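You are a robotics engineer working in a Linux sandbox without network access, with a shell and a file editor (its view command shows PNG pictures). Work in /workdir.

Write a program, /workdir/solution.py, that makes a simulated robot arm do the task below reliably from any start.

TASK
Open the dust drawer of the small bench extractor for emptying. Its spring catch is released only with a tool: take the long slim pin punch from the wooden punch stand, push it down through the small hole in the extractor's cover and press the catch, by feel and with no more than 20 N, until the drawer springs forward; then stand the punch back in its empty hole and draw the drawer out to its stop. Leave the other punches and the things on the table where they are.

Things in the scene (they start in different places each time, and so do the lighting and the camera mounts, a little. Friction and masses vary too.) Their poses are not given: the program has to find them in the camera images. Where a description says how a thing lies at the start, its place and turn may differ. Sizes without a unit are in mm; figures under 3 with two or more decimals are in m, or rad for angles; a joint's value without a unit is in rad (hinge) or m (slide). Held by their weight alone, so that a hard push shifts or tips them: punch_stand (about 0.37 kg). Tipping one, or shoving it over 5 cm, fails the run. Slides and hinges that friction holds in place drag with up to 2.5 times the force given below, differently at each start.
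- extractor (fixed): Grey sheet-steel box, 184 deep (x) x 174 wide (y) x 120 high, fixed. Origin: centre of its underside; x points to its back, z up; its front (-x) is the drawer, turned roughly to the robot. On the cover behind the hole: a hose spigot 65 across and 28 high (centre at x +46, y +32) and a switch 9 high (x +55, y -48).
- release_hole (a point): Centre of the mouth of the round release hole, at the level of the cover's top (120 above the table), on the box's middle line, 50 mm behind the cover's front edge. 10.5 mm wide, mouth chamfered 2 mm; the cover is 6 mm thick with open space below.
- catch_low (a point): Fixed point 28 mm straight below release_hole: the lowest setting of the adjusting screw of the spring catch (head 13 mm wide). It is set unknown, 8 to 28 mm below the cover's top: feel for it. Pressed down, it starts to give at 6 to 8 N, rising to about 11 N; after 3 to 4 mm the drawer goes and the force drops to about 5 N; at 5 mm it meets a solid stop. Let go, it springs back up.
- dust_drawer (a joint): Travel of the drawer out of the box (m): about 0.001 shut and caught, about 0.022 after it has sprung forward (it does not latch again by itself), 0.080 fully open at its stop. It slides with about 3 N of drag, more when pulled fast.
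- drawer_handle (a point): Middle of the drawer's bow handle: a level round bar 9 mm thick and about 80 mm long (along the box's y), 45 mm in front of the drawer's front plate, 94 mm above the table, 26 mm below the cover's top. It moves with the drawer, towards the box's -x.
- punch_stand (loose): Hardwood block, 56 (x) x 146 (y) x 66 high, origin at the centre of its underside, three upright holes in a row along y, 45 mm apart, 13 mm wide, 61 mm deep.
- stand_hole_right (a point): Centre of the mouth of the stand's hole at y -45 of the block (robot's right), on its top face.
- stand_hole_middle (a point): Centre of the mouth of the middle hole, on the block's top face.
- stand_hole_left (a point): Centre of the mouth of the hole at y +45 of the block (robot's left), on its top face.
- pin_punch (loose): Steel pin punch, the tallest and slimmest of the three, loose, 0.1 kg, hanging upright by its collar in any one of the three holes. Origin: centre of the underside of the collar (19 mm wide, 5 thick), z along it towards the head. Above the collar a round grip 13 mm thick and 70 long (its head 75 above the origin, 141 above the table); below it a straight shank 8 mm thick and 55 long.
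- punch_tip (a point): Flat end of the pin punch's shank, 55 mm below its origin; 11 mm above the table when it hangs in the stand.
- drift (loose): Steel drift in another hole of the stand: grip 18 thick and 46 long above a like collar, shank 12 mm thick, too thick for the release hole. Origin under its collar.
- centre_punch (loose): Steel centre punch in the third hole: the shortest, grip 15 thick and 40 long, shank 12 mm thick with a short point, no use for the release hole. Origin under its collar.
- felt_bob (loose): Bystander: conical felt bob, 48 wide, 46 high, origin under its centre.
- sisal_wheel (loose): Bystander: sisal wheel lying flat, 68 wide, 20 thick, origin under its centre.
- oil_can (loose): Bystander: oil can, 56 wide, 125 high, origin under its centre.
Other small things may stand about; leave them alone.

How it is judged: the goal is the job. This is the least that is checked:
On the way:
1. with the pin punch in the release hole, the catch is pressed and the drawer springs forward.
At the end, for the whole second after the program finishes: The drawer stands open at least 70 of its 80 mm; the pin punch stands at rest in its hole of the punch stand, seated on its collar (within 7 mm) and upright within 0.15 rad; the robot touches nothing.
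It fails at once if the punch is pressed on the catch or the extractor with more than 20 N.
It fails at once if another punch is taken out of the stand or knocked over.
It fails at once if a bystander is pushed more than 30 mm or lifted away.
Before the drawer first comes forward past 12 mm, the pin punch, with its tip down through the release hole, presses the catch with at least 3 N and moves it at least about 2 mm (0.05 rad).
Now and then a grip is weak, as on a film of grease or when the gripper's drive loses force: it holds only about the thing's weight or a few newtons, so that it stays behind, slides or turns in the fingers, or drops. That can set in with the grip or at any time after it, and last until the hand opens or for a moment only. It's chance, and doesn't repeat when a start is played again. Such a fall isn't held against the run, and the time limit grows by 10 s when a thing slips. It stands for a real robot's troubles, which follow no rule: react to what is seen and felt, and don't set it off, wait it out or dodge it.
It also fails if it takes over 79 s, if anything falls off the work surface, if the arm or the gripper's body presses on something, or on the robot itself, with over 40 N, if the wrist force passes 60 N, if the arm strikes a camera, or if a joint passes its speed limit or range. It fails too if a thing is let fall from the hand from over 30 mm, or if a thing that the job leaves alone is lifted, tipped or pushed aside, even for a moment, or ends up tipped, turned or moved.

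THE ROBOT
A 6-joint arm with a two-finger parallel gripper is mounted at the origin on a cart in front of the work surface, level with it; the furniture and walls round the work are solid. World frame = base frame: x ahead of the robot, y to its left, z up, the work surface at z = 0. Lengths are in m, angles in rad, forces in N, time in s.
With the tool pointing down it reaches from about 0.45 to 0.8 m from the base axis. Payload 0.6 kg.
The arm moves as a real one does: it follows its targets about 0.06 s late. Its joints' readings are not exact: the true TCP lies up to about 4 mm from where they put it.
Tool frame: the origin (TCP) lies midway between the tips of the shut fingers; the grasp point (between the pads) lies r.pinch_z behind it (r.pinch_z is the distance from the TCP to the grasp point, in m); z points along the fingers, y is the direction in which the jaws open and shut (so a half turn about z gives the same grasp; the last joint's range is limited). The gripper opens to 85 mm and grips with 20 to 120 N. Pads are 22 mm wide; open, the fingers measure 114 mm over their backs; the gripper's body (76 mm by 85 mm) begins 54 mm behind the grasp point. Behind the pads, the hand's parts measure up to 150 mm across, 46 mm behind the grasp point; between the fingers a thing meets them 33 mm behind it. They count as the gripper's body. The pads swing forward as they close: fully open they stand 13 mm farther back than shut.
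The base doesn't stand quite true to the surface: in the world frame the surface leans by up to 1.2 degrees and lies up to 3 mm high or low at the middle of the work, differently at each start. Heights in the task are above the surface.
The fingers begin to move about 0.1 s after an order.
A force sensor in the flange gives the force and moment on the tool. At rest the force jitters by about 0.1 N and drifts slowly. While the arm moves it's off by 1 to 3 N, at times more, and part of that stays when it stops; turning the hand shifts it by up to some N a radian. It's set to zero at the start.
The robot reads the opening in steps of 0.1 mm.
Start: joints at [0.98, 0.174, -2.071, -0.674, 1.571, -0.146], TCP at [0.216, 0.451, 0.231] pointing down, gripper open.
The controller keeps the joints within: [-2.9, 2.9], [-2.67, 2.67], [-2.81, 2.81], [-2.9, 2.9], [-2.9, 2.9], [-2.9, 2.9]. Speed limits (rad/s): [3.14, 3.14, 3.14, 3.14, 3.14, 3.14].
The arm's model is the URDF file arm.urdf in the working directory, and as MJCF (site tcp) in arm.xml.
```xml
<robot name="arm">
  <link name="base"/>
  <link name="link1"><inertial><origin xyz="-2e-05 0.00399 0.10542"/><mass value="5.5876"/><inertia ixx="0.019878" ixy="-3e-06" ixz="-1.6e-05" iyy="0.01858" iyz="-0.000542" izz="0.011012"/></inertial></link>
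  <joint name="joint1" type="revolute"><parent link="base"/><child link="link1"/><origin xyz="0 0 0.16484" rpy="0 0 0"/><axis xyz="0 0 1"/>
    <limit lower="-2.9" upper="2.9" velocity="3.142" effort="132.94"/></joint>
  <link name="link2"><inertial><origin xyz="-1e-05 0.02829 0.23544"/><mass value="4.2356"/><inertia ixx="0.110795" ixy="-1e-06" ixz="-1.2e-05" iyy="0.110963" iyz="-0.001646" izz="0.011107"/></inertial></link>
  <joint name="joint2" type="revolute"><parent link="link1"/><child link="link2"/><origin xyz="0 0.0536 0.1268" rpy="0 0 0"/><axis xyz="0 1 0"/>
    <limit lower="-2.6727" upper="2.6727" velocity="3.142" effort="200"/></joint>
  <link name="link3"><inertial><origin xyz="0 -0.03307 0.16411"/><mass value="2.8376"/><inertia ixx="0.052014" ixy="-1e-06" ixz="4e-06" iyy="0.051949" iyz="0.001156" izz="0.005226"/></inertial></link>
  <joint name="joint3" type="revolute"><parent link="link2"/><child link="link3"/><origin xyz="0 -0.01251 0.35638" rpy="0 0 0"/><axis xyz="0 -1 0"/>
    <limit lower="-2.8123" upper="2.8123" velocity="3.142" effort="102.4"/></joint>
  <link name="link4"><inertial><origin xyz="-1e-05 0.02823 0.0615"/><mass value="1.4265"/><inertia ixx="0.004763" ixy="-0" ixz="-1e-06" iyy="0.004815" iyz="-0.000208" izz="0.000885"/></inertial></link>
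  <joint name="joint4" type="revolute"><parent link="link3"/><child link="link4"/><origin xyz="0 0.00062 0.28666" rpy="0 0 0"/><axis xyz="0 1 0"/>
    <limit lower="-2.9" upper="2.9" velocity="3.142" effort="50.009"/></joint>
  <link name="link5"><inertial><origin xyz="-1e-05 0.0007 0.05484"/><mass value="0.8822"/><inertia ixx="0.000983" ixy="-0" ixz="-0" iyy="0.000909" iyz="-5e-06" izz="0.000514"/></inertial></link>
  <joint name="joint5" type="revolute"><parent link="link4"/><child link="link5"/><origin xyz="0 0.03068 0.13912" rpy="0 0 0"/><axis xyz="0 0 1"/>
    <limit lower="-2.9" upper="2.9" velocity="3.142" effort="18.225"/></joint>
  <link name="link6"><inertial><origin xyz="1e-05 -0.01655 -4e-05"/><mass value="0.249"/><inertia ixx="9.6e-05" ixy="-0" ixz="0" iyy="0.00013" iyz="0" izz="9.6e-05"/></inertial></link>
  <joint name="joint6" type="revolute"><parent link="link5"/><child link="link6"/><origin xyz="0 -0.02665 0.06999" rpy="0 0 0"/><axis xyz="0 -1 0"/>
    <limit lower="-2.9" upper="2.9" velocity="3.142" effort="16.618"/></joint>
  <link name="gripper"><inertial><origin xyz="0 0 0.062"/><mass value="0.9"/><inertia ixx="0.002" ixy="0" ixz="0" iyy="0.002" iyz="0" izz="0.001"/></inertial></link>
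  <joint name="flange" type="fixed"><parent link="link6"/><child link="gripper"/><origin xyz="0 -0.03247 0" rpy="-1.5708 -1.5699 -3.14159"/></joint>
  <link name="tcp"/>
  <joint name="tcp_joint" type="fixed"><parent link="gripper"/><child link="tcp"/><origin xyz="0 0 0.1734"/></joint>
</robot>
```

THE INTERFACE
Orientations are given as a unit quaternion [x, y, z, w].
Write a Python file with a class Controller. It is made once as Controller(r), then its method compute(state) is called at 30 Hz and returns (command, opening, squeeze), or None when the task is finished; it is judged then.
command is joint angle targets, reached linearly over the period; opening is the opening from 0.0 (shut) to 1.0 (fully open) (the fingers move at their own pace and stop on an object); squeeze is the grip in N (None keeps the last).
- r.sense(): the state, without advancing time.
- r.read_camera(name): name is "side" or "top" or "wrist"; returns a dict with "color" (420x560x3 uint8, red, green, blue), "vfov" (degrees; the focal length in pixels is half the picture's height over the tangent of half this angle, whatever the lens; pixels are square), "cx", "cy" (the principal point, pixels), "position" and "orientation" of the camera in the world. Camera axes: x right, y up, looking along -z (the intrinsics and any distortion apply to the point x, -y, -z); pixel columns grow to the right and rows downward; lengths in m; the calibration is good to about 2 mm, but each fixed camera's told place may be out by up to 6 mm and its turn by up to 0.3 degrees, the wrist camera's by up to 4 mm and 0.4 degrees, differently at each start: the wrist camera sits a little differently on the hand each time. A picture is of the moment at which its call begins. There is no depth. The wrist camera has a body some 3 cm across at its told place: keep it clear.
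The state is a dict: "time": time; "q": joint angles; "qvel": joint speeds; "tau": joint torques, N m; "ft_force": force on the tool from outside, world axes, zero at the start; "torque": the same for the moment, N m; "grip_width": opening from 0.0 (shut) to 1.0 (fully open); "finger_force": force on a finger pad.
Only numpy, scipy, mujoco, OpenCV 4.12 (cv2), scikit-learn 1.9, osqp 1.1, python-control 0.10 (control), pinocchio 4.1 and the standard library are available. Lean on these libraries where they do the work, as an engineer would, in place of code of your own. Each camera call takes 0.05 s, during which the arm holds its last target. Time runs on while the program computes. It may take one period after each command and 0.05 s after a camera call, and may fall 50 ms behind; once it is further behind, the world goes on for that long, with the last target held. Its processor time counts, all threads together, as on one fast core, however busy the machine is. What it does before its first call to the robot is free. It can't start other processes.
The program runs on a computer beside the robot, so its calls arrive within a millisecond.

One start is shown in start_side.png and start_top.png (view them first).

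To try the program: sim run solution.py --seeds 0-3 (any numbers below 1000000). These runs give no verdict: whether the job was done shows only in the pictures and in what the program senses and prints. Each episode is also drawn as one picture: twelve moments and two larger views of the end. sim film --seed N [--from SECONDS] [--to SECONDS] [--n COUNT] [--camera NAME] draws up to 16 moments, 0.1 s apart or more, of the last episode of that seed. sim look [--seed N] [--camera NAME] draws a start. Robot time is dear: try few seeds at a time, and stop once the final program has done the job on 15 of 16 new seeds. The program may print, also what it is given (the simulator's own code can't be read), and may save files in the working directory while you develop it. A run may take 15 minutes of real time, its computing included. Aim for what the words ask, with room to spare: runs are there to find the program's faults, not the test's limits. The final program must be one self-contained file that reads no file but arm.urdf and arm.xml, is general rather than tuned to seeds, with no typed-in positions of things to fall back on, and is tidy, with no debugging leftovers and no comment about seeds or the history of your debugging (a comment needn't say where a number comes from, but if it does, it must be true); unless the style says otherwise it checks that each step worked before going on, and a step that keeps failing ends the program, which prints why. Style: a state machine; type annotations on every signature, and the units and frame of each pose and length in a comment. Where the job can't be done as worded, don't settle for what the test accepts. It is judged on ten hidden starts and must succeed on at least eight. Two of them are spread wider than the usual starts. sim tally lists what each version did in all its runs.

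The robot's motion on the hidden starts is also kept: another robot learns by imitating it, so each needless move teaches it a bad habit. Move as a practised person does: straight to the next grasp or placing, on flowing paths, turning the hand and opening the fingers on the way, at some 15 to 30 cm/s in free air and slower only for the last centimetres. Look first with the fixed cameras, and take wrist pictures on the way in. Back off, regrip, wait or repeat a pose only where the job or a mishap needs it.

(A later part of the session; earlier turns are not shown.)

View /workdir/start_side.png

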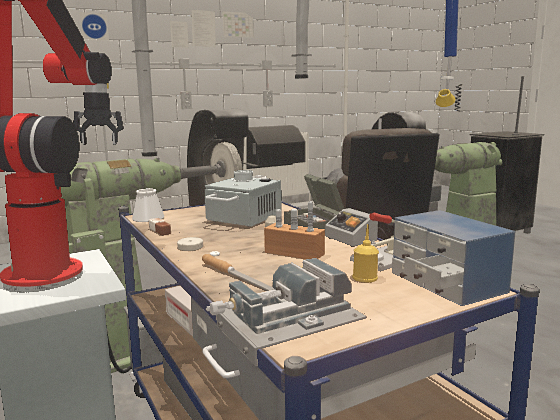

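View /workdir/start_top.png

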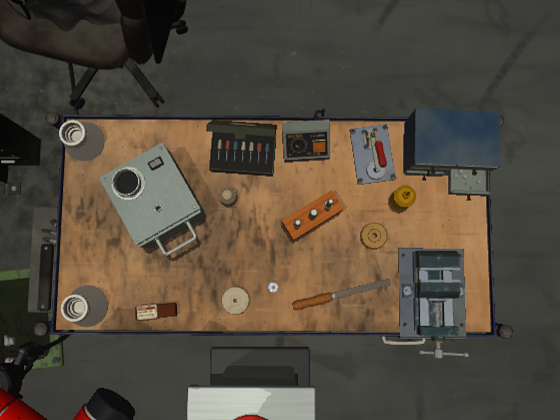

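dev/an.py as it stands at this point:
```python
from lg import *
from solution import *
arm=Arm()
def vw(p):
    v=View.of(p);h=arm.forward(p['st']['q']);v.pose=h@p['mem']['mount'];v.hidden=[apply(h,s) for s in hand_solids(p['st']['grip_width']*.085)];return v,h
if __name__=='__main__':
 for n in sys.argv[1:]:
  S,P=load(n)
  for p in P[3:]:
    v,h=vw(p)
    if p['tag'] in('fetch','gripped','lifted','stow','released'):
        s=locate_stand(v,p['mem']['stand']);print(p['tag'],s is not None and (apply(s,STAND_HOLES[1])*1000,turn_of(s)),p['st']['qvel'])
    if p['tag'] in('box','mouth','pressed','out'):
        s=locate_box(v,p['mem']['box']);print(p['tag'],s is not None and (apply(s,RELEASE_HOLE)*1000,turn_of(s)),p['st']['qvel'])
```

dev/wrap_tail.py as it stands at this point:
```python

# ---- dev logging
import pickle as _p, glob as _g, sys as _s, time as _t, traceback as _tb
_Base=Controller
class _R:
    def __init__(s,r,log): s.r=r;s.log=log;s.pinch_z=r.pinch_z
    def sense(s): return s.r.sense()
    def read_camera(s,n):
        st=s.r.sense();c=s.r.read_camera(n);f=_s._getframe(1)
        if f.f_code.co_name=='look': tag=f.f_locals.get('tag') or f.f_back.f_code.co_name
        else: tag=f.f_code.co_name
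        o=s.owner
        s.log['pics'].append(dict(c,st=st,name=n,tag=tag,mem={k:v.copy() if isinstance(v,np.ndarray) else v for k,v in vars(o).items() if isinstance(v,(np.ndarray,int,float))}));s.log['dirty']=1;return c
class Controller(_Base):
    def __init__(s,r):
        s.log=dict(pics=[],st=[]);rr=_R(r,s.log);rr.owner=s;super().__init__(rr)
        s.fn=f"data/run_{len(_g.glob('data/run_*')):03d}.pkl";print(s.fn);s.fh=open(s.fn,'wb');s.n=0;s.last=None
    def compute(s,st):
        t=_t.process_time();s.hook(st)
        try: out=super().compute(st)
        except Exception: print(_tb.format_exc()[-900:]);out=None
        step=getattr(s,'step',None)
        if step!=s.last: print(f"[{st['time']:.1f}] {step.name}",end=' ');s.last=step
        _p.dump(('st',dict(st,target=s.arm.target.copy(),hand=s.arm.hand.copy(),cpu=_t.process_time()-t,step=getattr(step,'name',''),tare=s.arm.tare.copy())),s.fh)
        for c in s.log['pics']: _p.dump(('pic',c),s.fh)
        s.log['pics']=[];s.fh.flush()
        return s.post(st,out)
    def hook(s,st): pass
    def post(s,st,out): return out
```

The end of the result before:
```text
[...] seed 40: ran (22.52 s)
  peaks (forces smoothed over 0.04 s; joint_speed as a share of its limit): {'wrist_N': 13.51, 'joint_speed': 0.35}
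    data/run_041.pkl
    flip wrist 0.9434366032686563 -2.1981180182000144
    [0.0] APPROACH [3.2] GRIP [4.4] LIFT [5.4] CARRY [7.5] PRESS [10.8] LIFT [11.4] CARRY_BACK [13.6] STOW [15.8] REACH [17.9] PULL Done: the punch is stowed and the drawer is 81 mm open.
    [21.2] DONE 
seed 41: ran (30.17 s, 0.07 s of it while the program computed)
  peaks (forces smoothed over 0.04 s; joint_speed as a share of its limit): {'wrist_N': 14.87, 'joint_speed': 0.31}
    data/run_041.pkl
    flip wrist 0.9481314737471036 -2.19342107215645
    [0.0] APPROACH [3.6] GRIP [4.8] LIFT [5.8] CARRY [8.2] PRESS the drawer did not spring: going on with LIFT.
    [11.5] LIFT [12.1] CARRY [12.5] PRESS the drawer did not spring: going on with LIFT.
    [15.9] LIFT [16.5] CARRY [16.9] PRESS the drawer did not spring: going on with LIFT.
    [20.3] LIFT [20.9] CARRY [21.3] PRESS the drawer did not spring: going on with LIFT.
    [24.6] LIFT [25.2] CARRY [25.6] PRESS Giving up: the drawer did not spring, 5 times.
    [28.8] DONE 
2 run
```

```bash
cd /workdir && ls -la data/run_04*; sim film --seed 41 --from 8 --to 13 --n 8; python dev/lg.py 41 7 17
```

```text
-rw-r--r-- 1 agent agent 24518033 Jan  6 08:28 data/run_040.pkl
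-rw-r--r-- 1 agent agent 14981363 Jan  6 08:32 data/run_041.pkl
picture: /workdir/pics/part_0_41.png
```

View /workdir/dev/m0.png

View /workdir/dev/m1.png

View /workdir/pics/part_0_41.png

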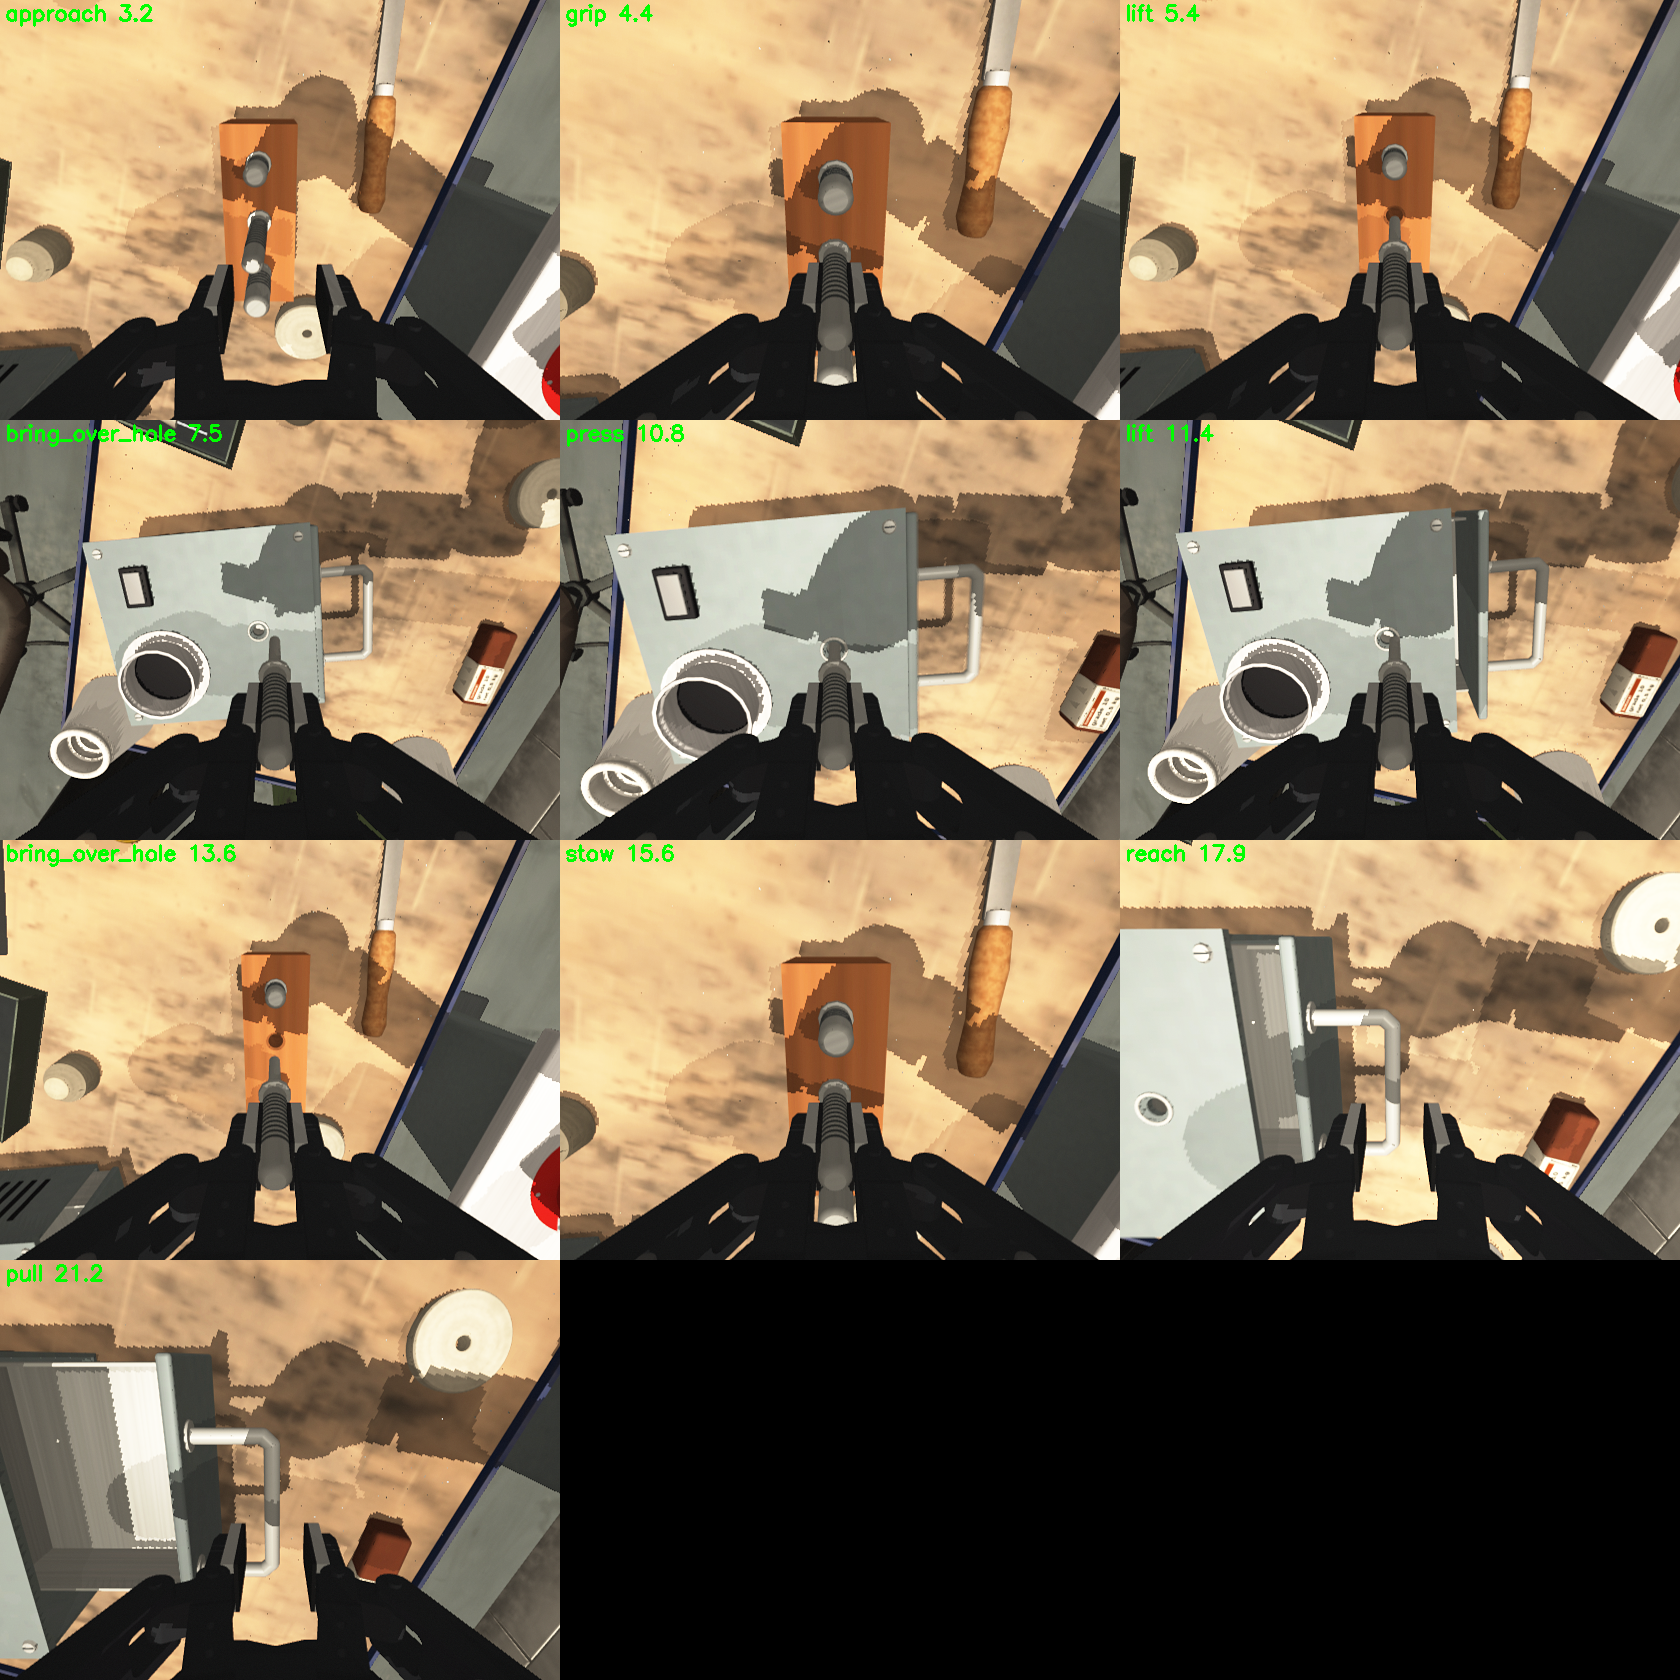

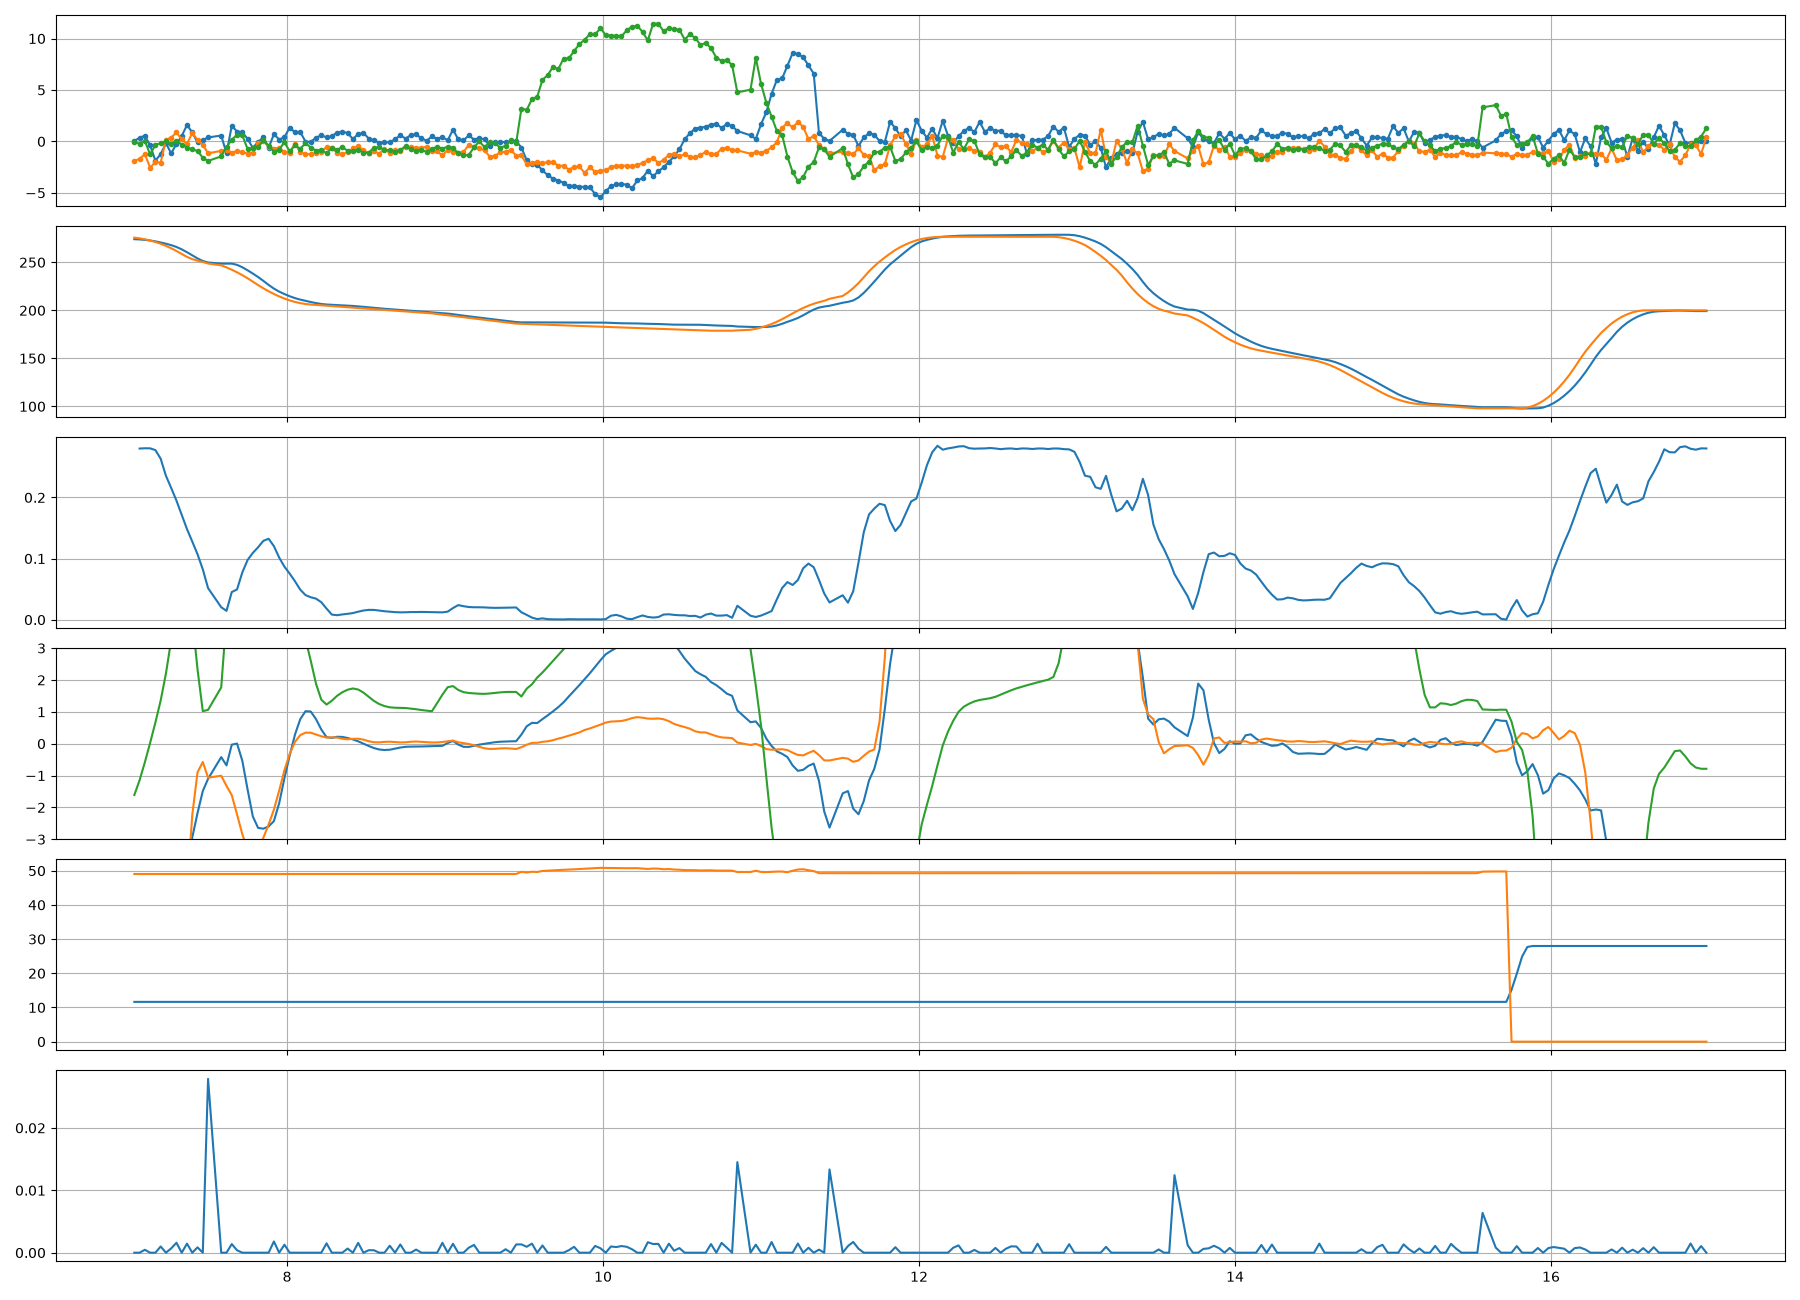

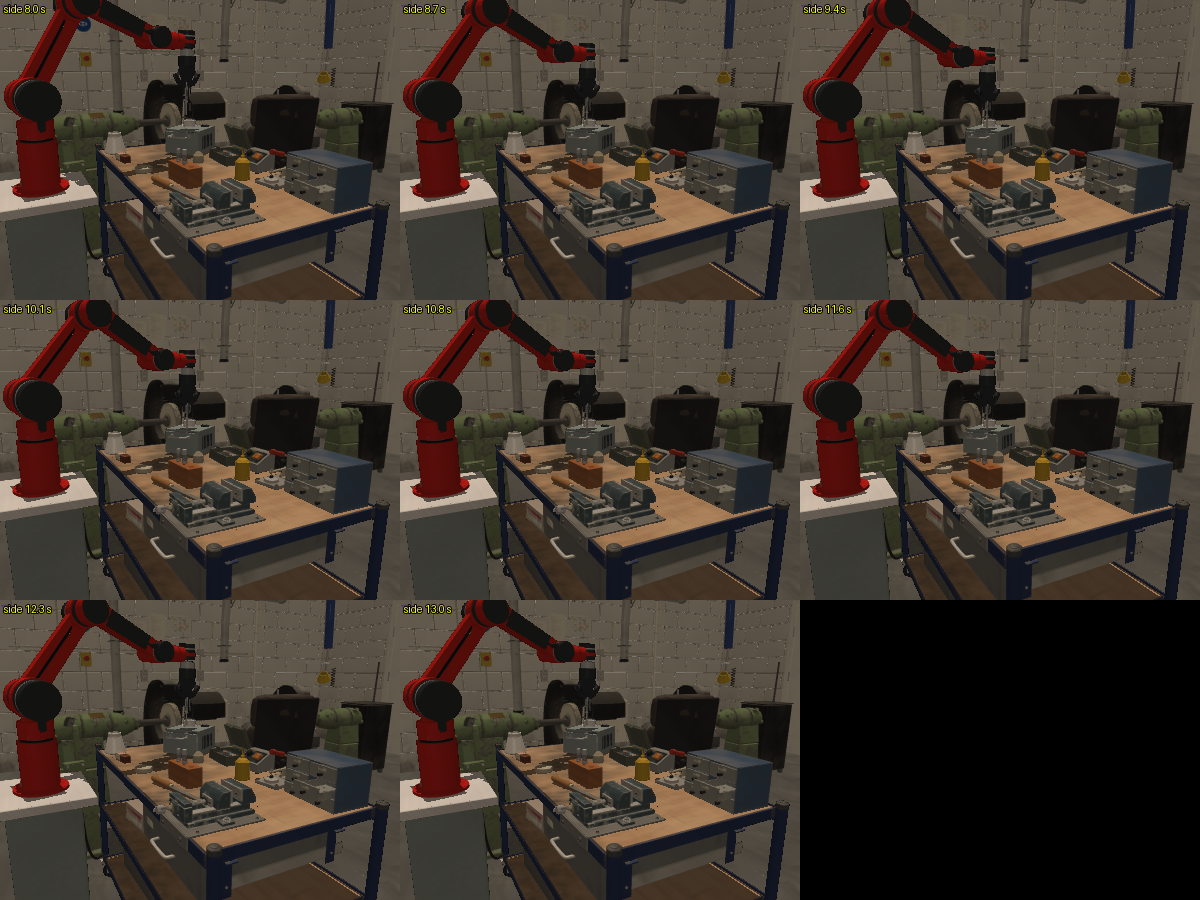

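```bash
cd /workdir && sed -i 's/s.fn=f"data\/run_{len(_g.glob(.data\/run_\*.)):03d}.pkl";print(s.fn);s.fh=open(s.fn,.wb.);/s.fn,s.fh=_new();print(s.fn);/' dev/wrap_tail.py && python - <<'E'
p='/workdir/dev/wrap_tail.py';s=open(p).read()
s=s.replace("_Base=Controller\n","""_Base=Controller
def _new():
    n=len(_g.glob('data/run_*'))
    while True:
        try: fn=f'data/run_{n:03d}.pkl';return fn,open(fn,'xb')
        except FileExistsError: n+=1
""");open(p,'w').write(s)
E
grep -n "_new" dev/wrap_tail.py; sim run dev/flip.py --seeds 41 | grep -v "drawn\|printed"; python dev/lg.py 42 7 17
```

View /workdir/dev/m0.png

View /workdir/dev/m1.png

```text
5:def _new():
22:        s.fn,s.fh=_new();print(s.fn);s.n=0;s.last=None
seed 41: ran (29.87 s)
  peaks (forces smoothed over 0.04 s; joint_speed as a share of its limit): {'wrist_N': 14.78, 'joint_speed': 0.31}
    data/run_042.pkl
    flip wrist 0.9481314737471036 -2.19342107215645
    [0.0] APPROACH [3.5] GRIP [4.7] LIFT [5.7] CARRY [8.2] PRESS the drawer did not spring: going on with LIFT.
    [11.4] LIFT [12.0] CARRY [12.4] PRESS the drawer did not spring: going on with LIFT.
    [15.7] LIFT [16.3] CARRY [16.7] PRESS the drawer did not spring: going on with LIFT.
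    [20.1] LIFT [20.7] CARRY [21.1] PRESS the drawer did not spring: going on with LIFT.
    [24.4] LIFT [25.0] CARRY [25.4] PRESS Giving up: the drawer did not spring, 5 times.
    [28.5] DONE 
1 run
```

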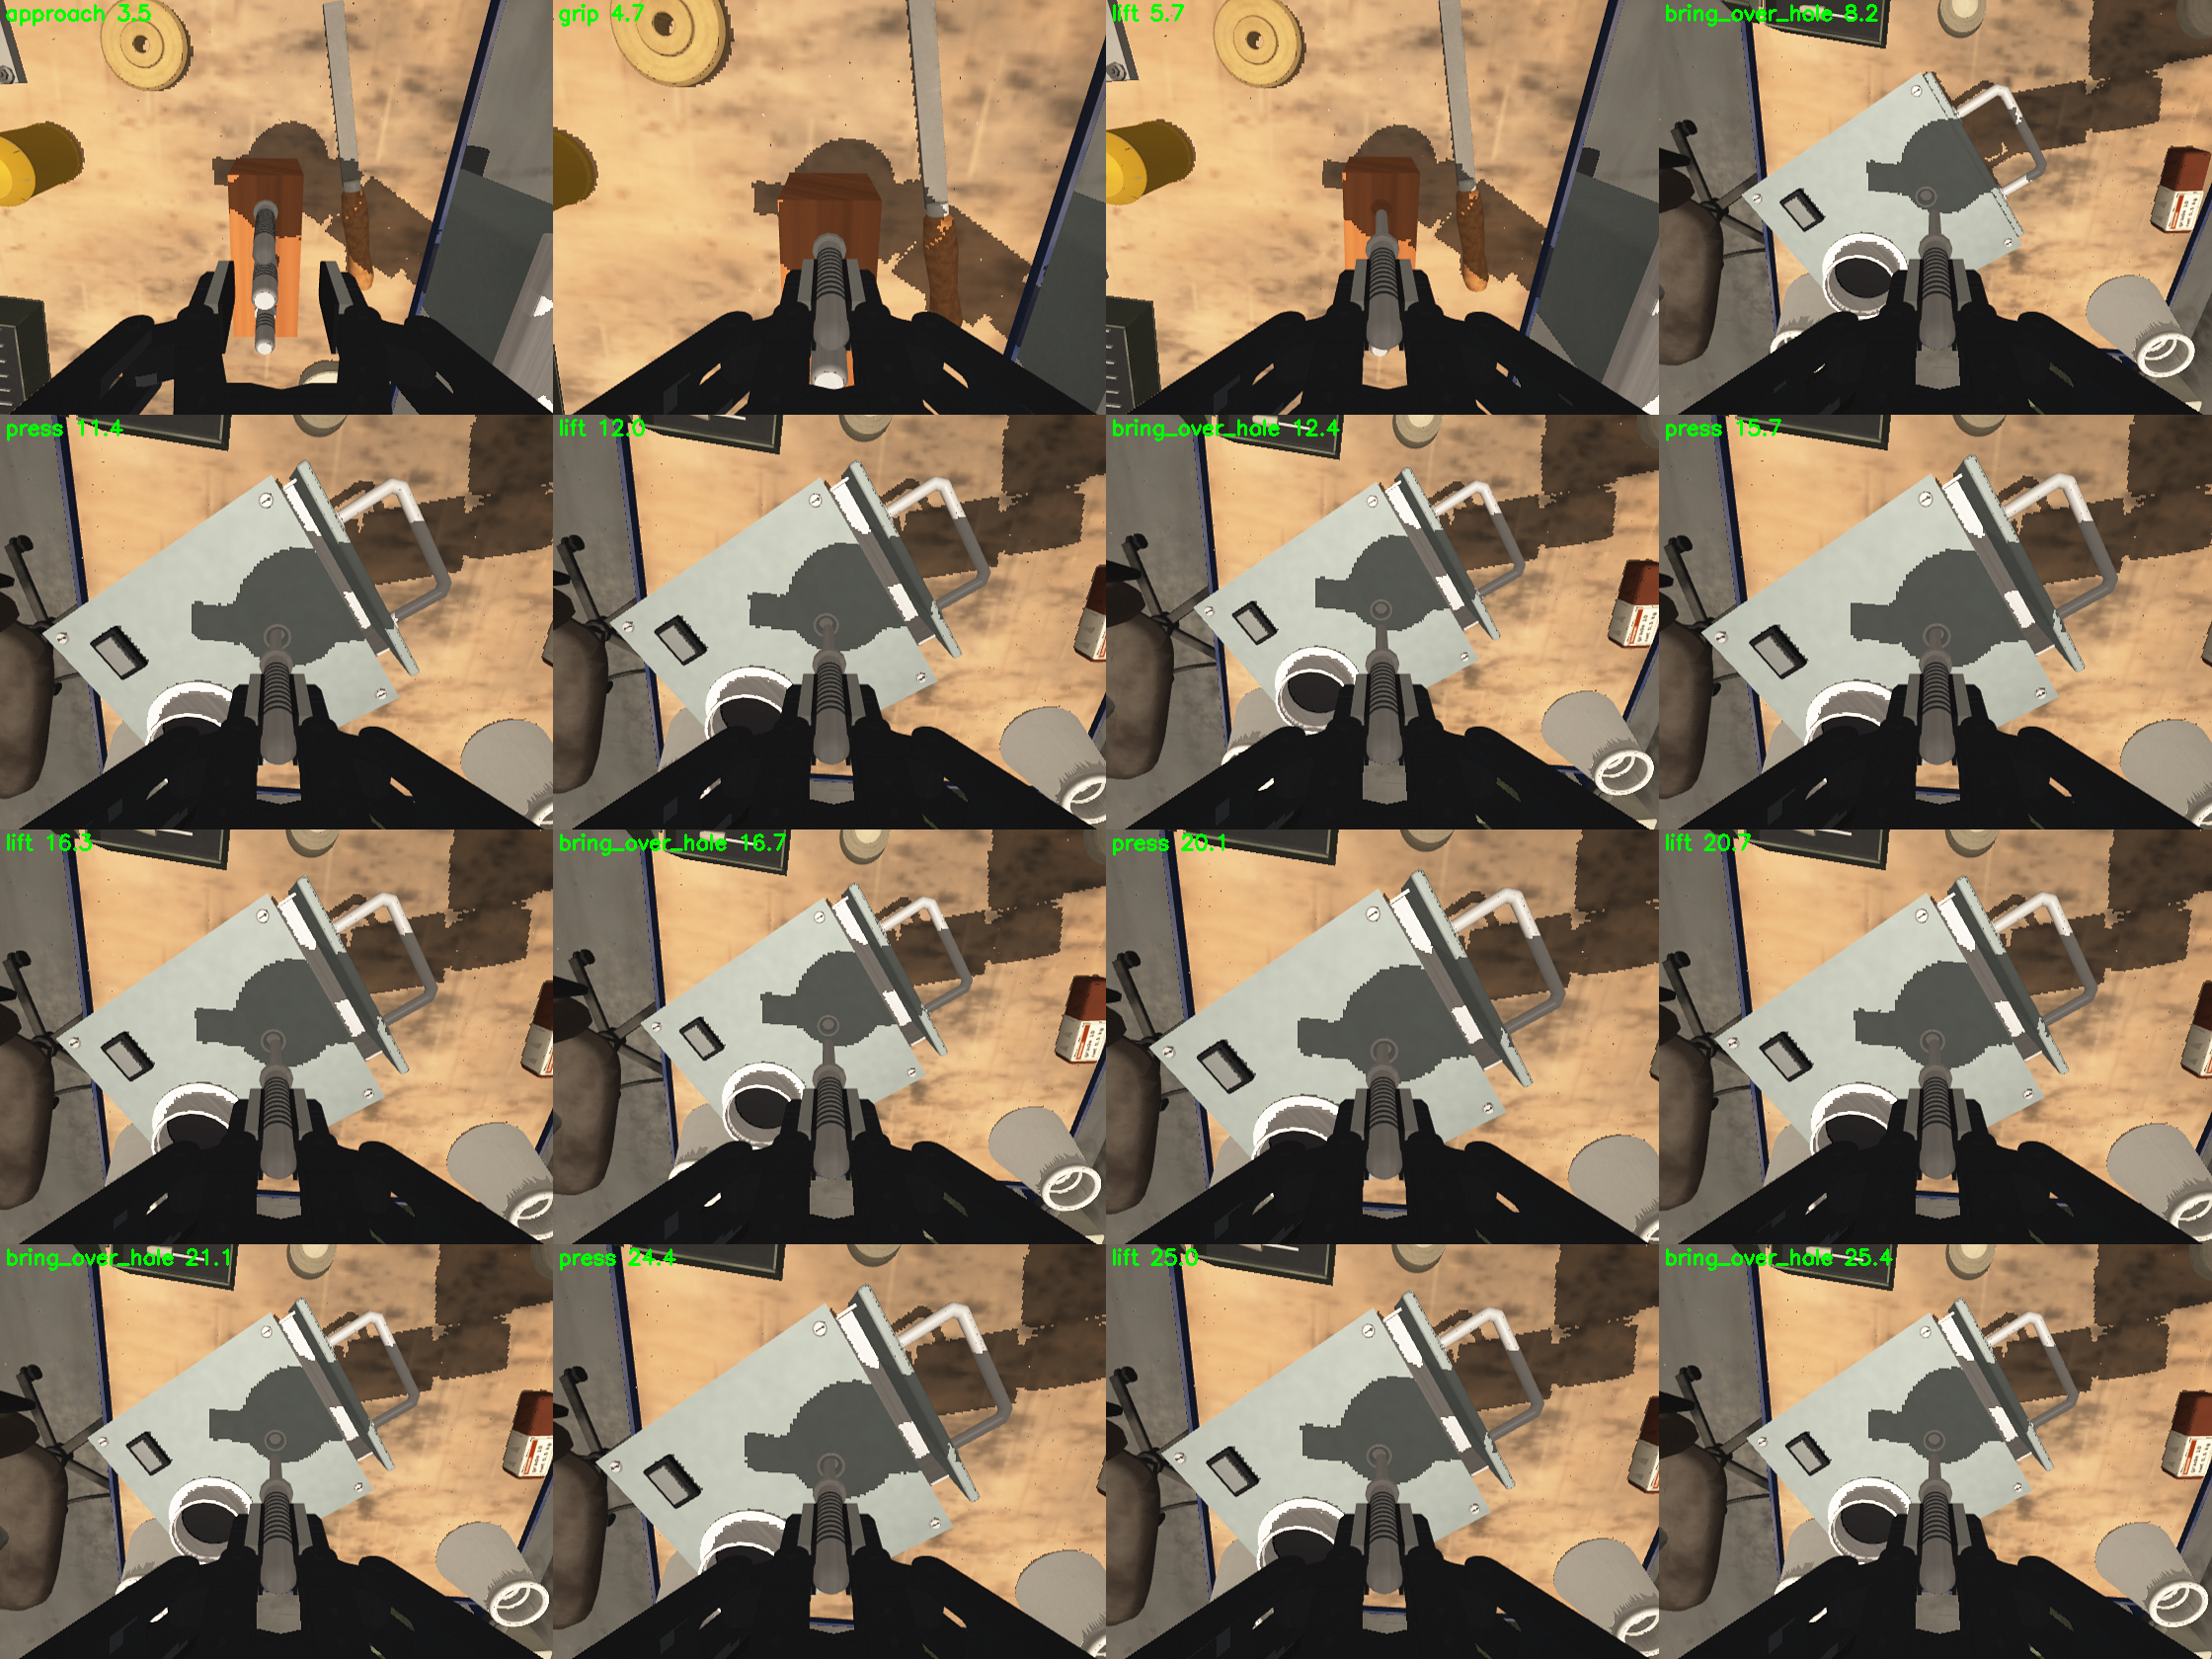

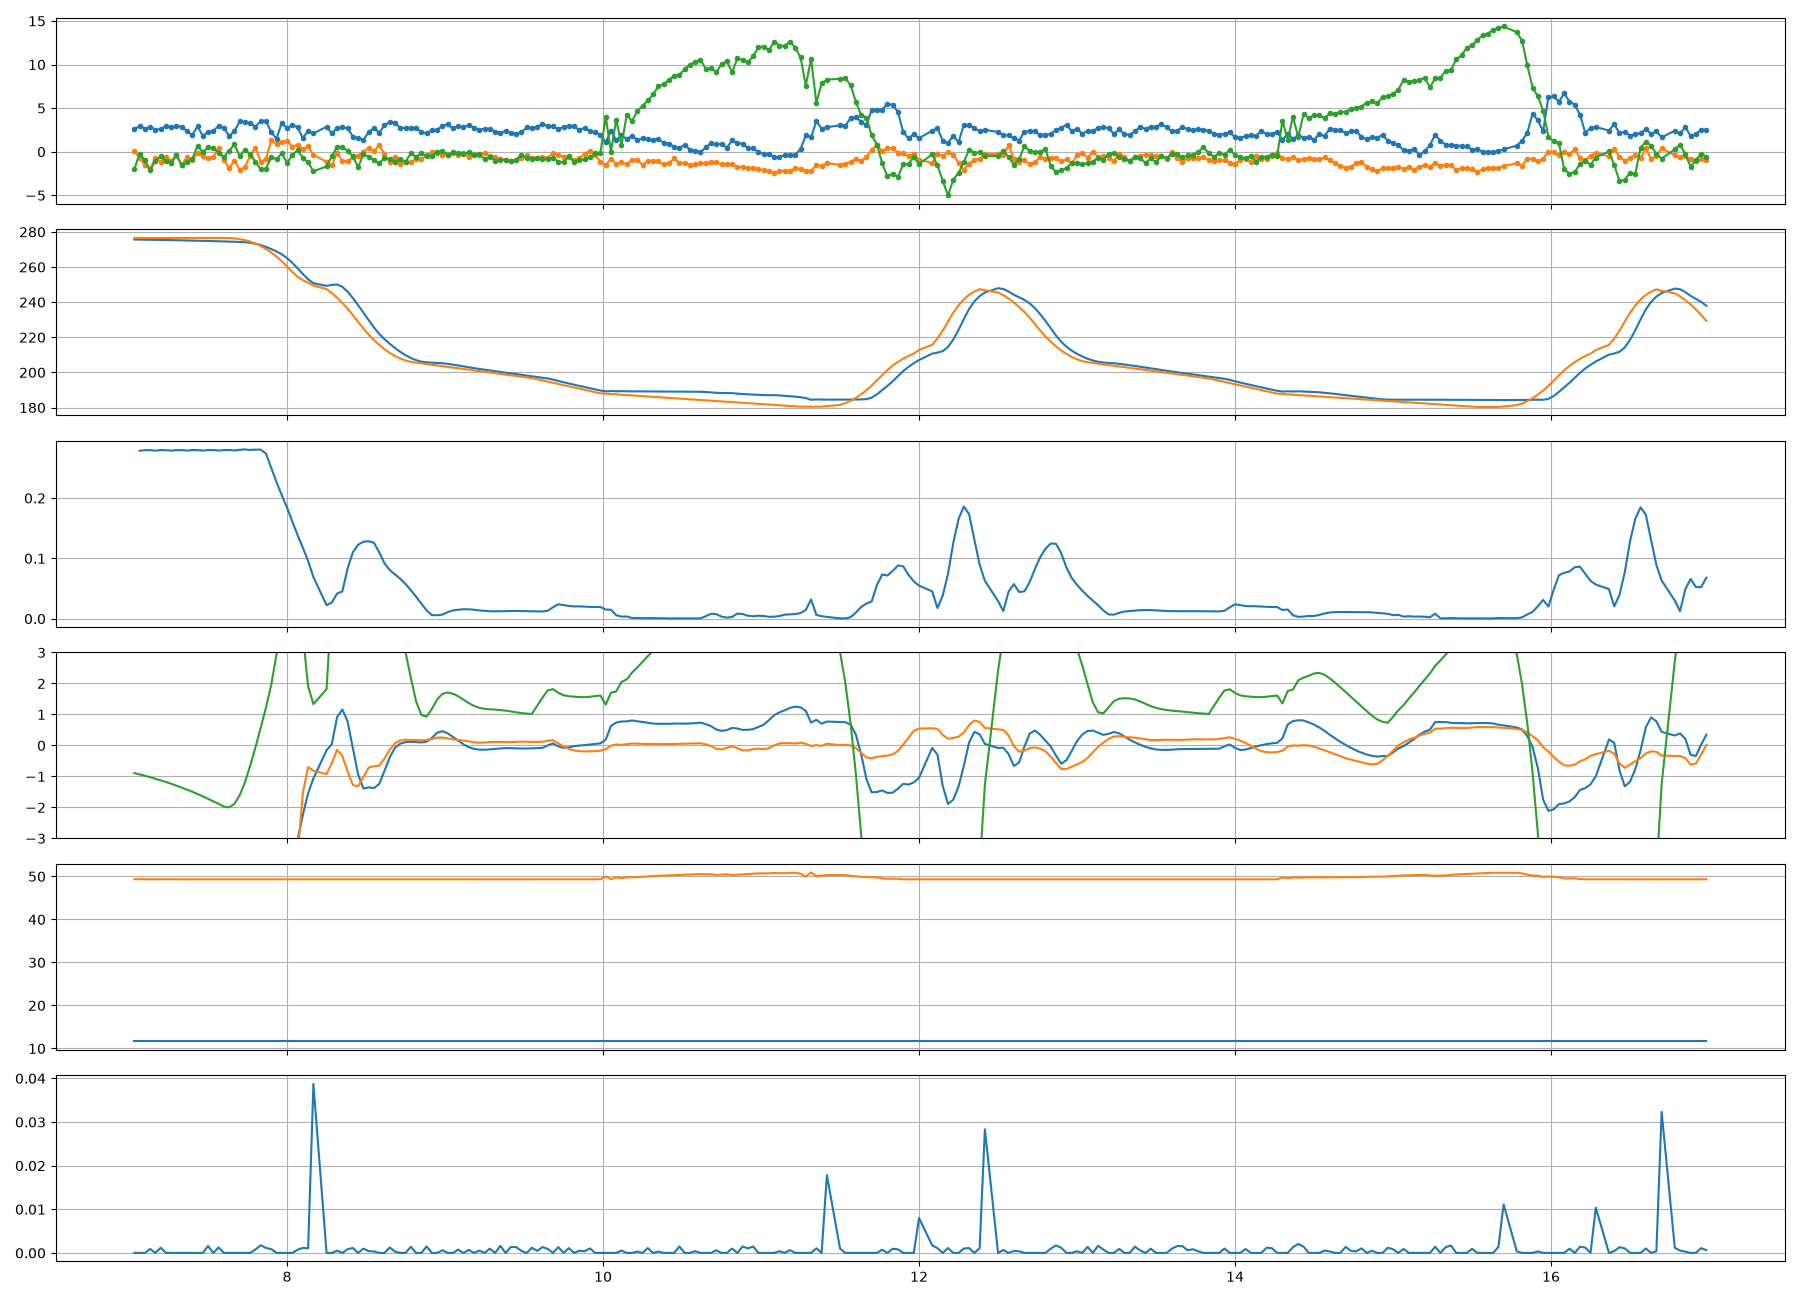

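```bash
cd /workdir && cat > dev/t.py <<'E'
from an import *
S,P=load(42)
st,b=survey_bench(View.of(P[0]));print(b[:3,3],turn_of(b),st[:3,3],turn_of(st))
ims=[]
for p in P[6:10]:
    v,h=vw(p);box=p['mem']['box'];print(p['tag'],box[:3,3],turn_of(box),drawer_travel(v,box))
    im=cv2.resize(v.color,None,fx=2,fy=2)
    for pts,c in((BOX,(0,255,0)),(HANDLE+np.linspace((-.022,-.032,0),(-.022,.032,0),16),(255,0,0)),(HANDLE+np.linspace((-.001,-.032,0),(-.001,.032,0),16),(0,0,255)),(FLANGE,(0,255,0))):
        for u in v.project(apply(box,pts)): cv2.circle(im,(int(u[0]*2+.5),int(u[1]*2+.5)),2,c,-1)
    ims.append(im)
cv2.imwrite('dev/m0.png',np.hstack(ims[:2])[...,::-1])
E
python dev/t.py
```

View /workdir/dev/m0.png

```text
[0.6727 0.2653 0.    ] [0.     0.     0.6435] [ 0.4467 -0.1477 -0.    ] [-0.     -0.      0.0716]
bring_over_hole [0.6727 0.2653 0.    ] [0.     0.     0.6435] None
press [ 0.6775  0.2667 -0.0051] [-0.0023  0.0003  0.6343] None
lift [ 0.6775  0.2667 -0.0051] [-0.0023  0.0003  0.6343] 0.021
bring_over_hole [ 0.6775  0.2667 -0.0051] [-0.0023  0.0003  0.6343] 0.021
```

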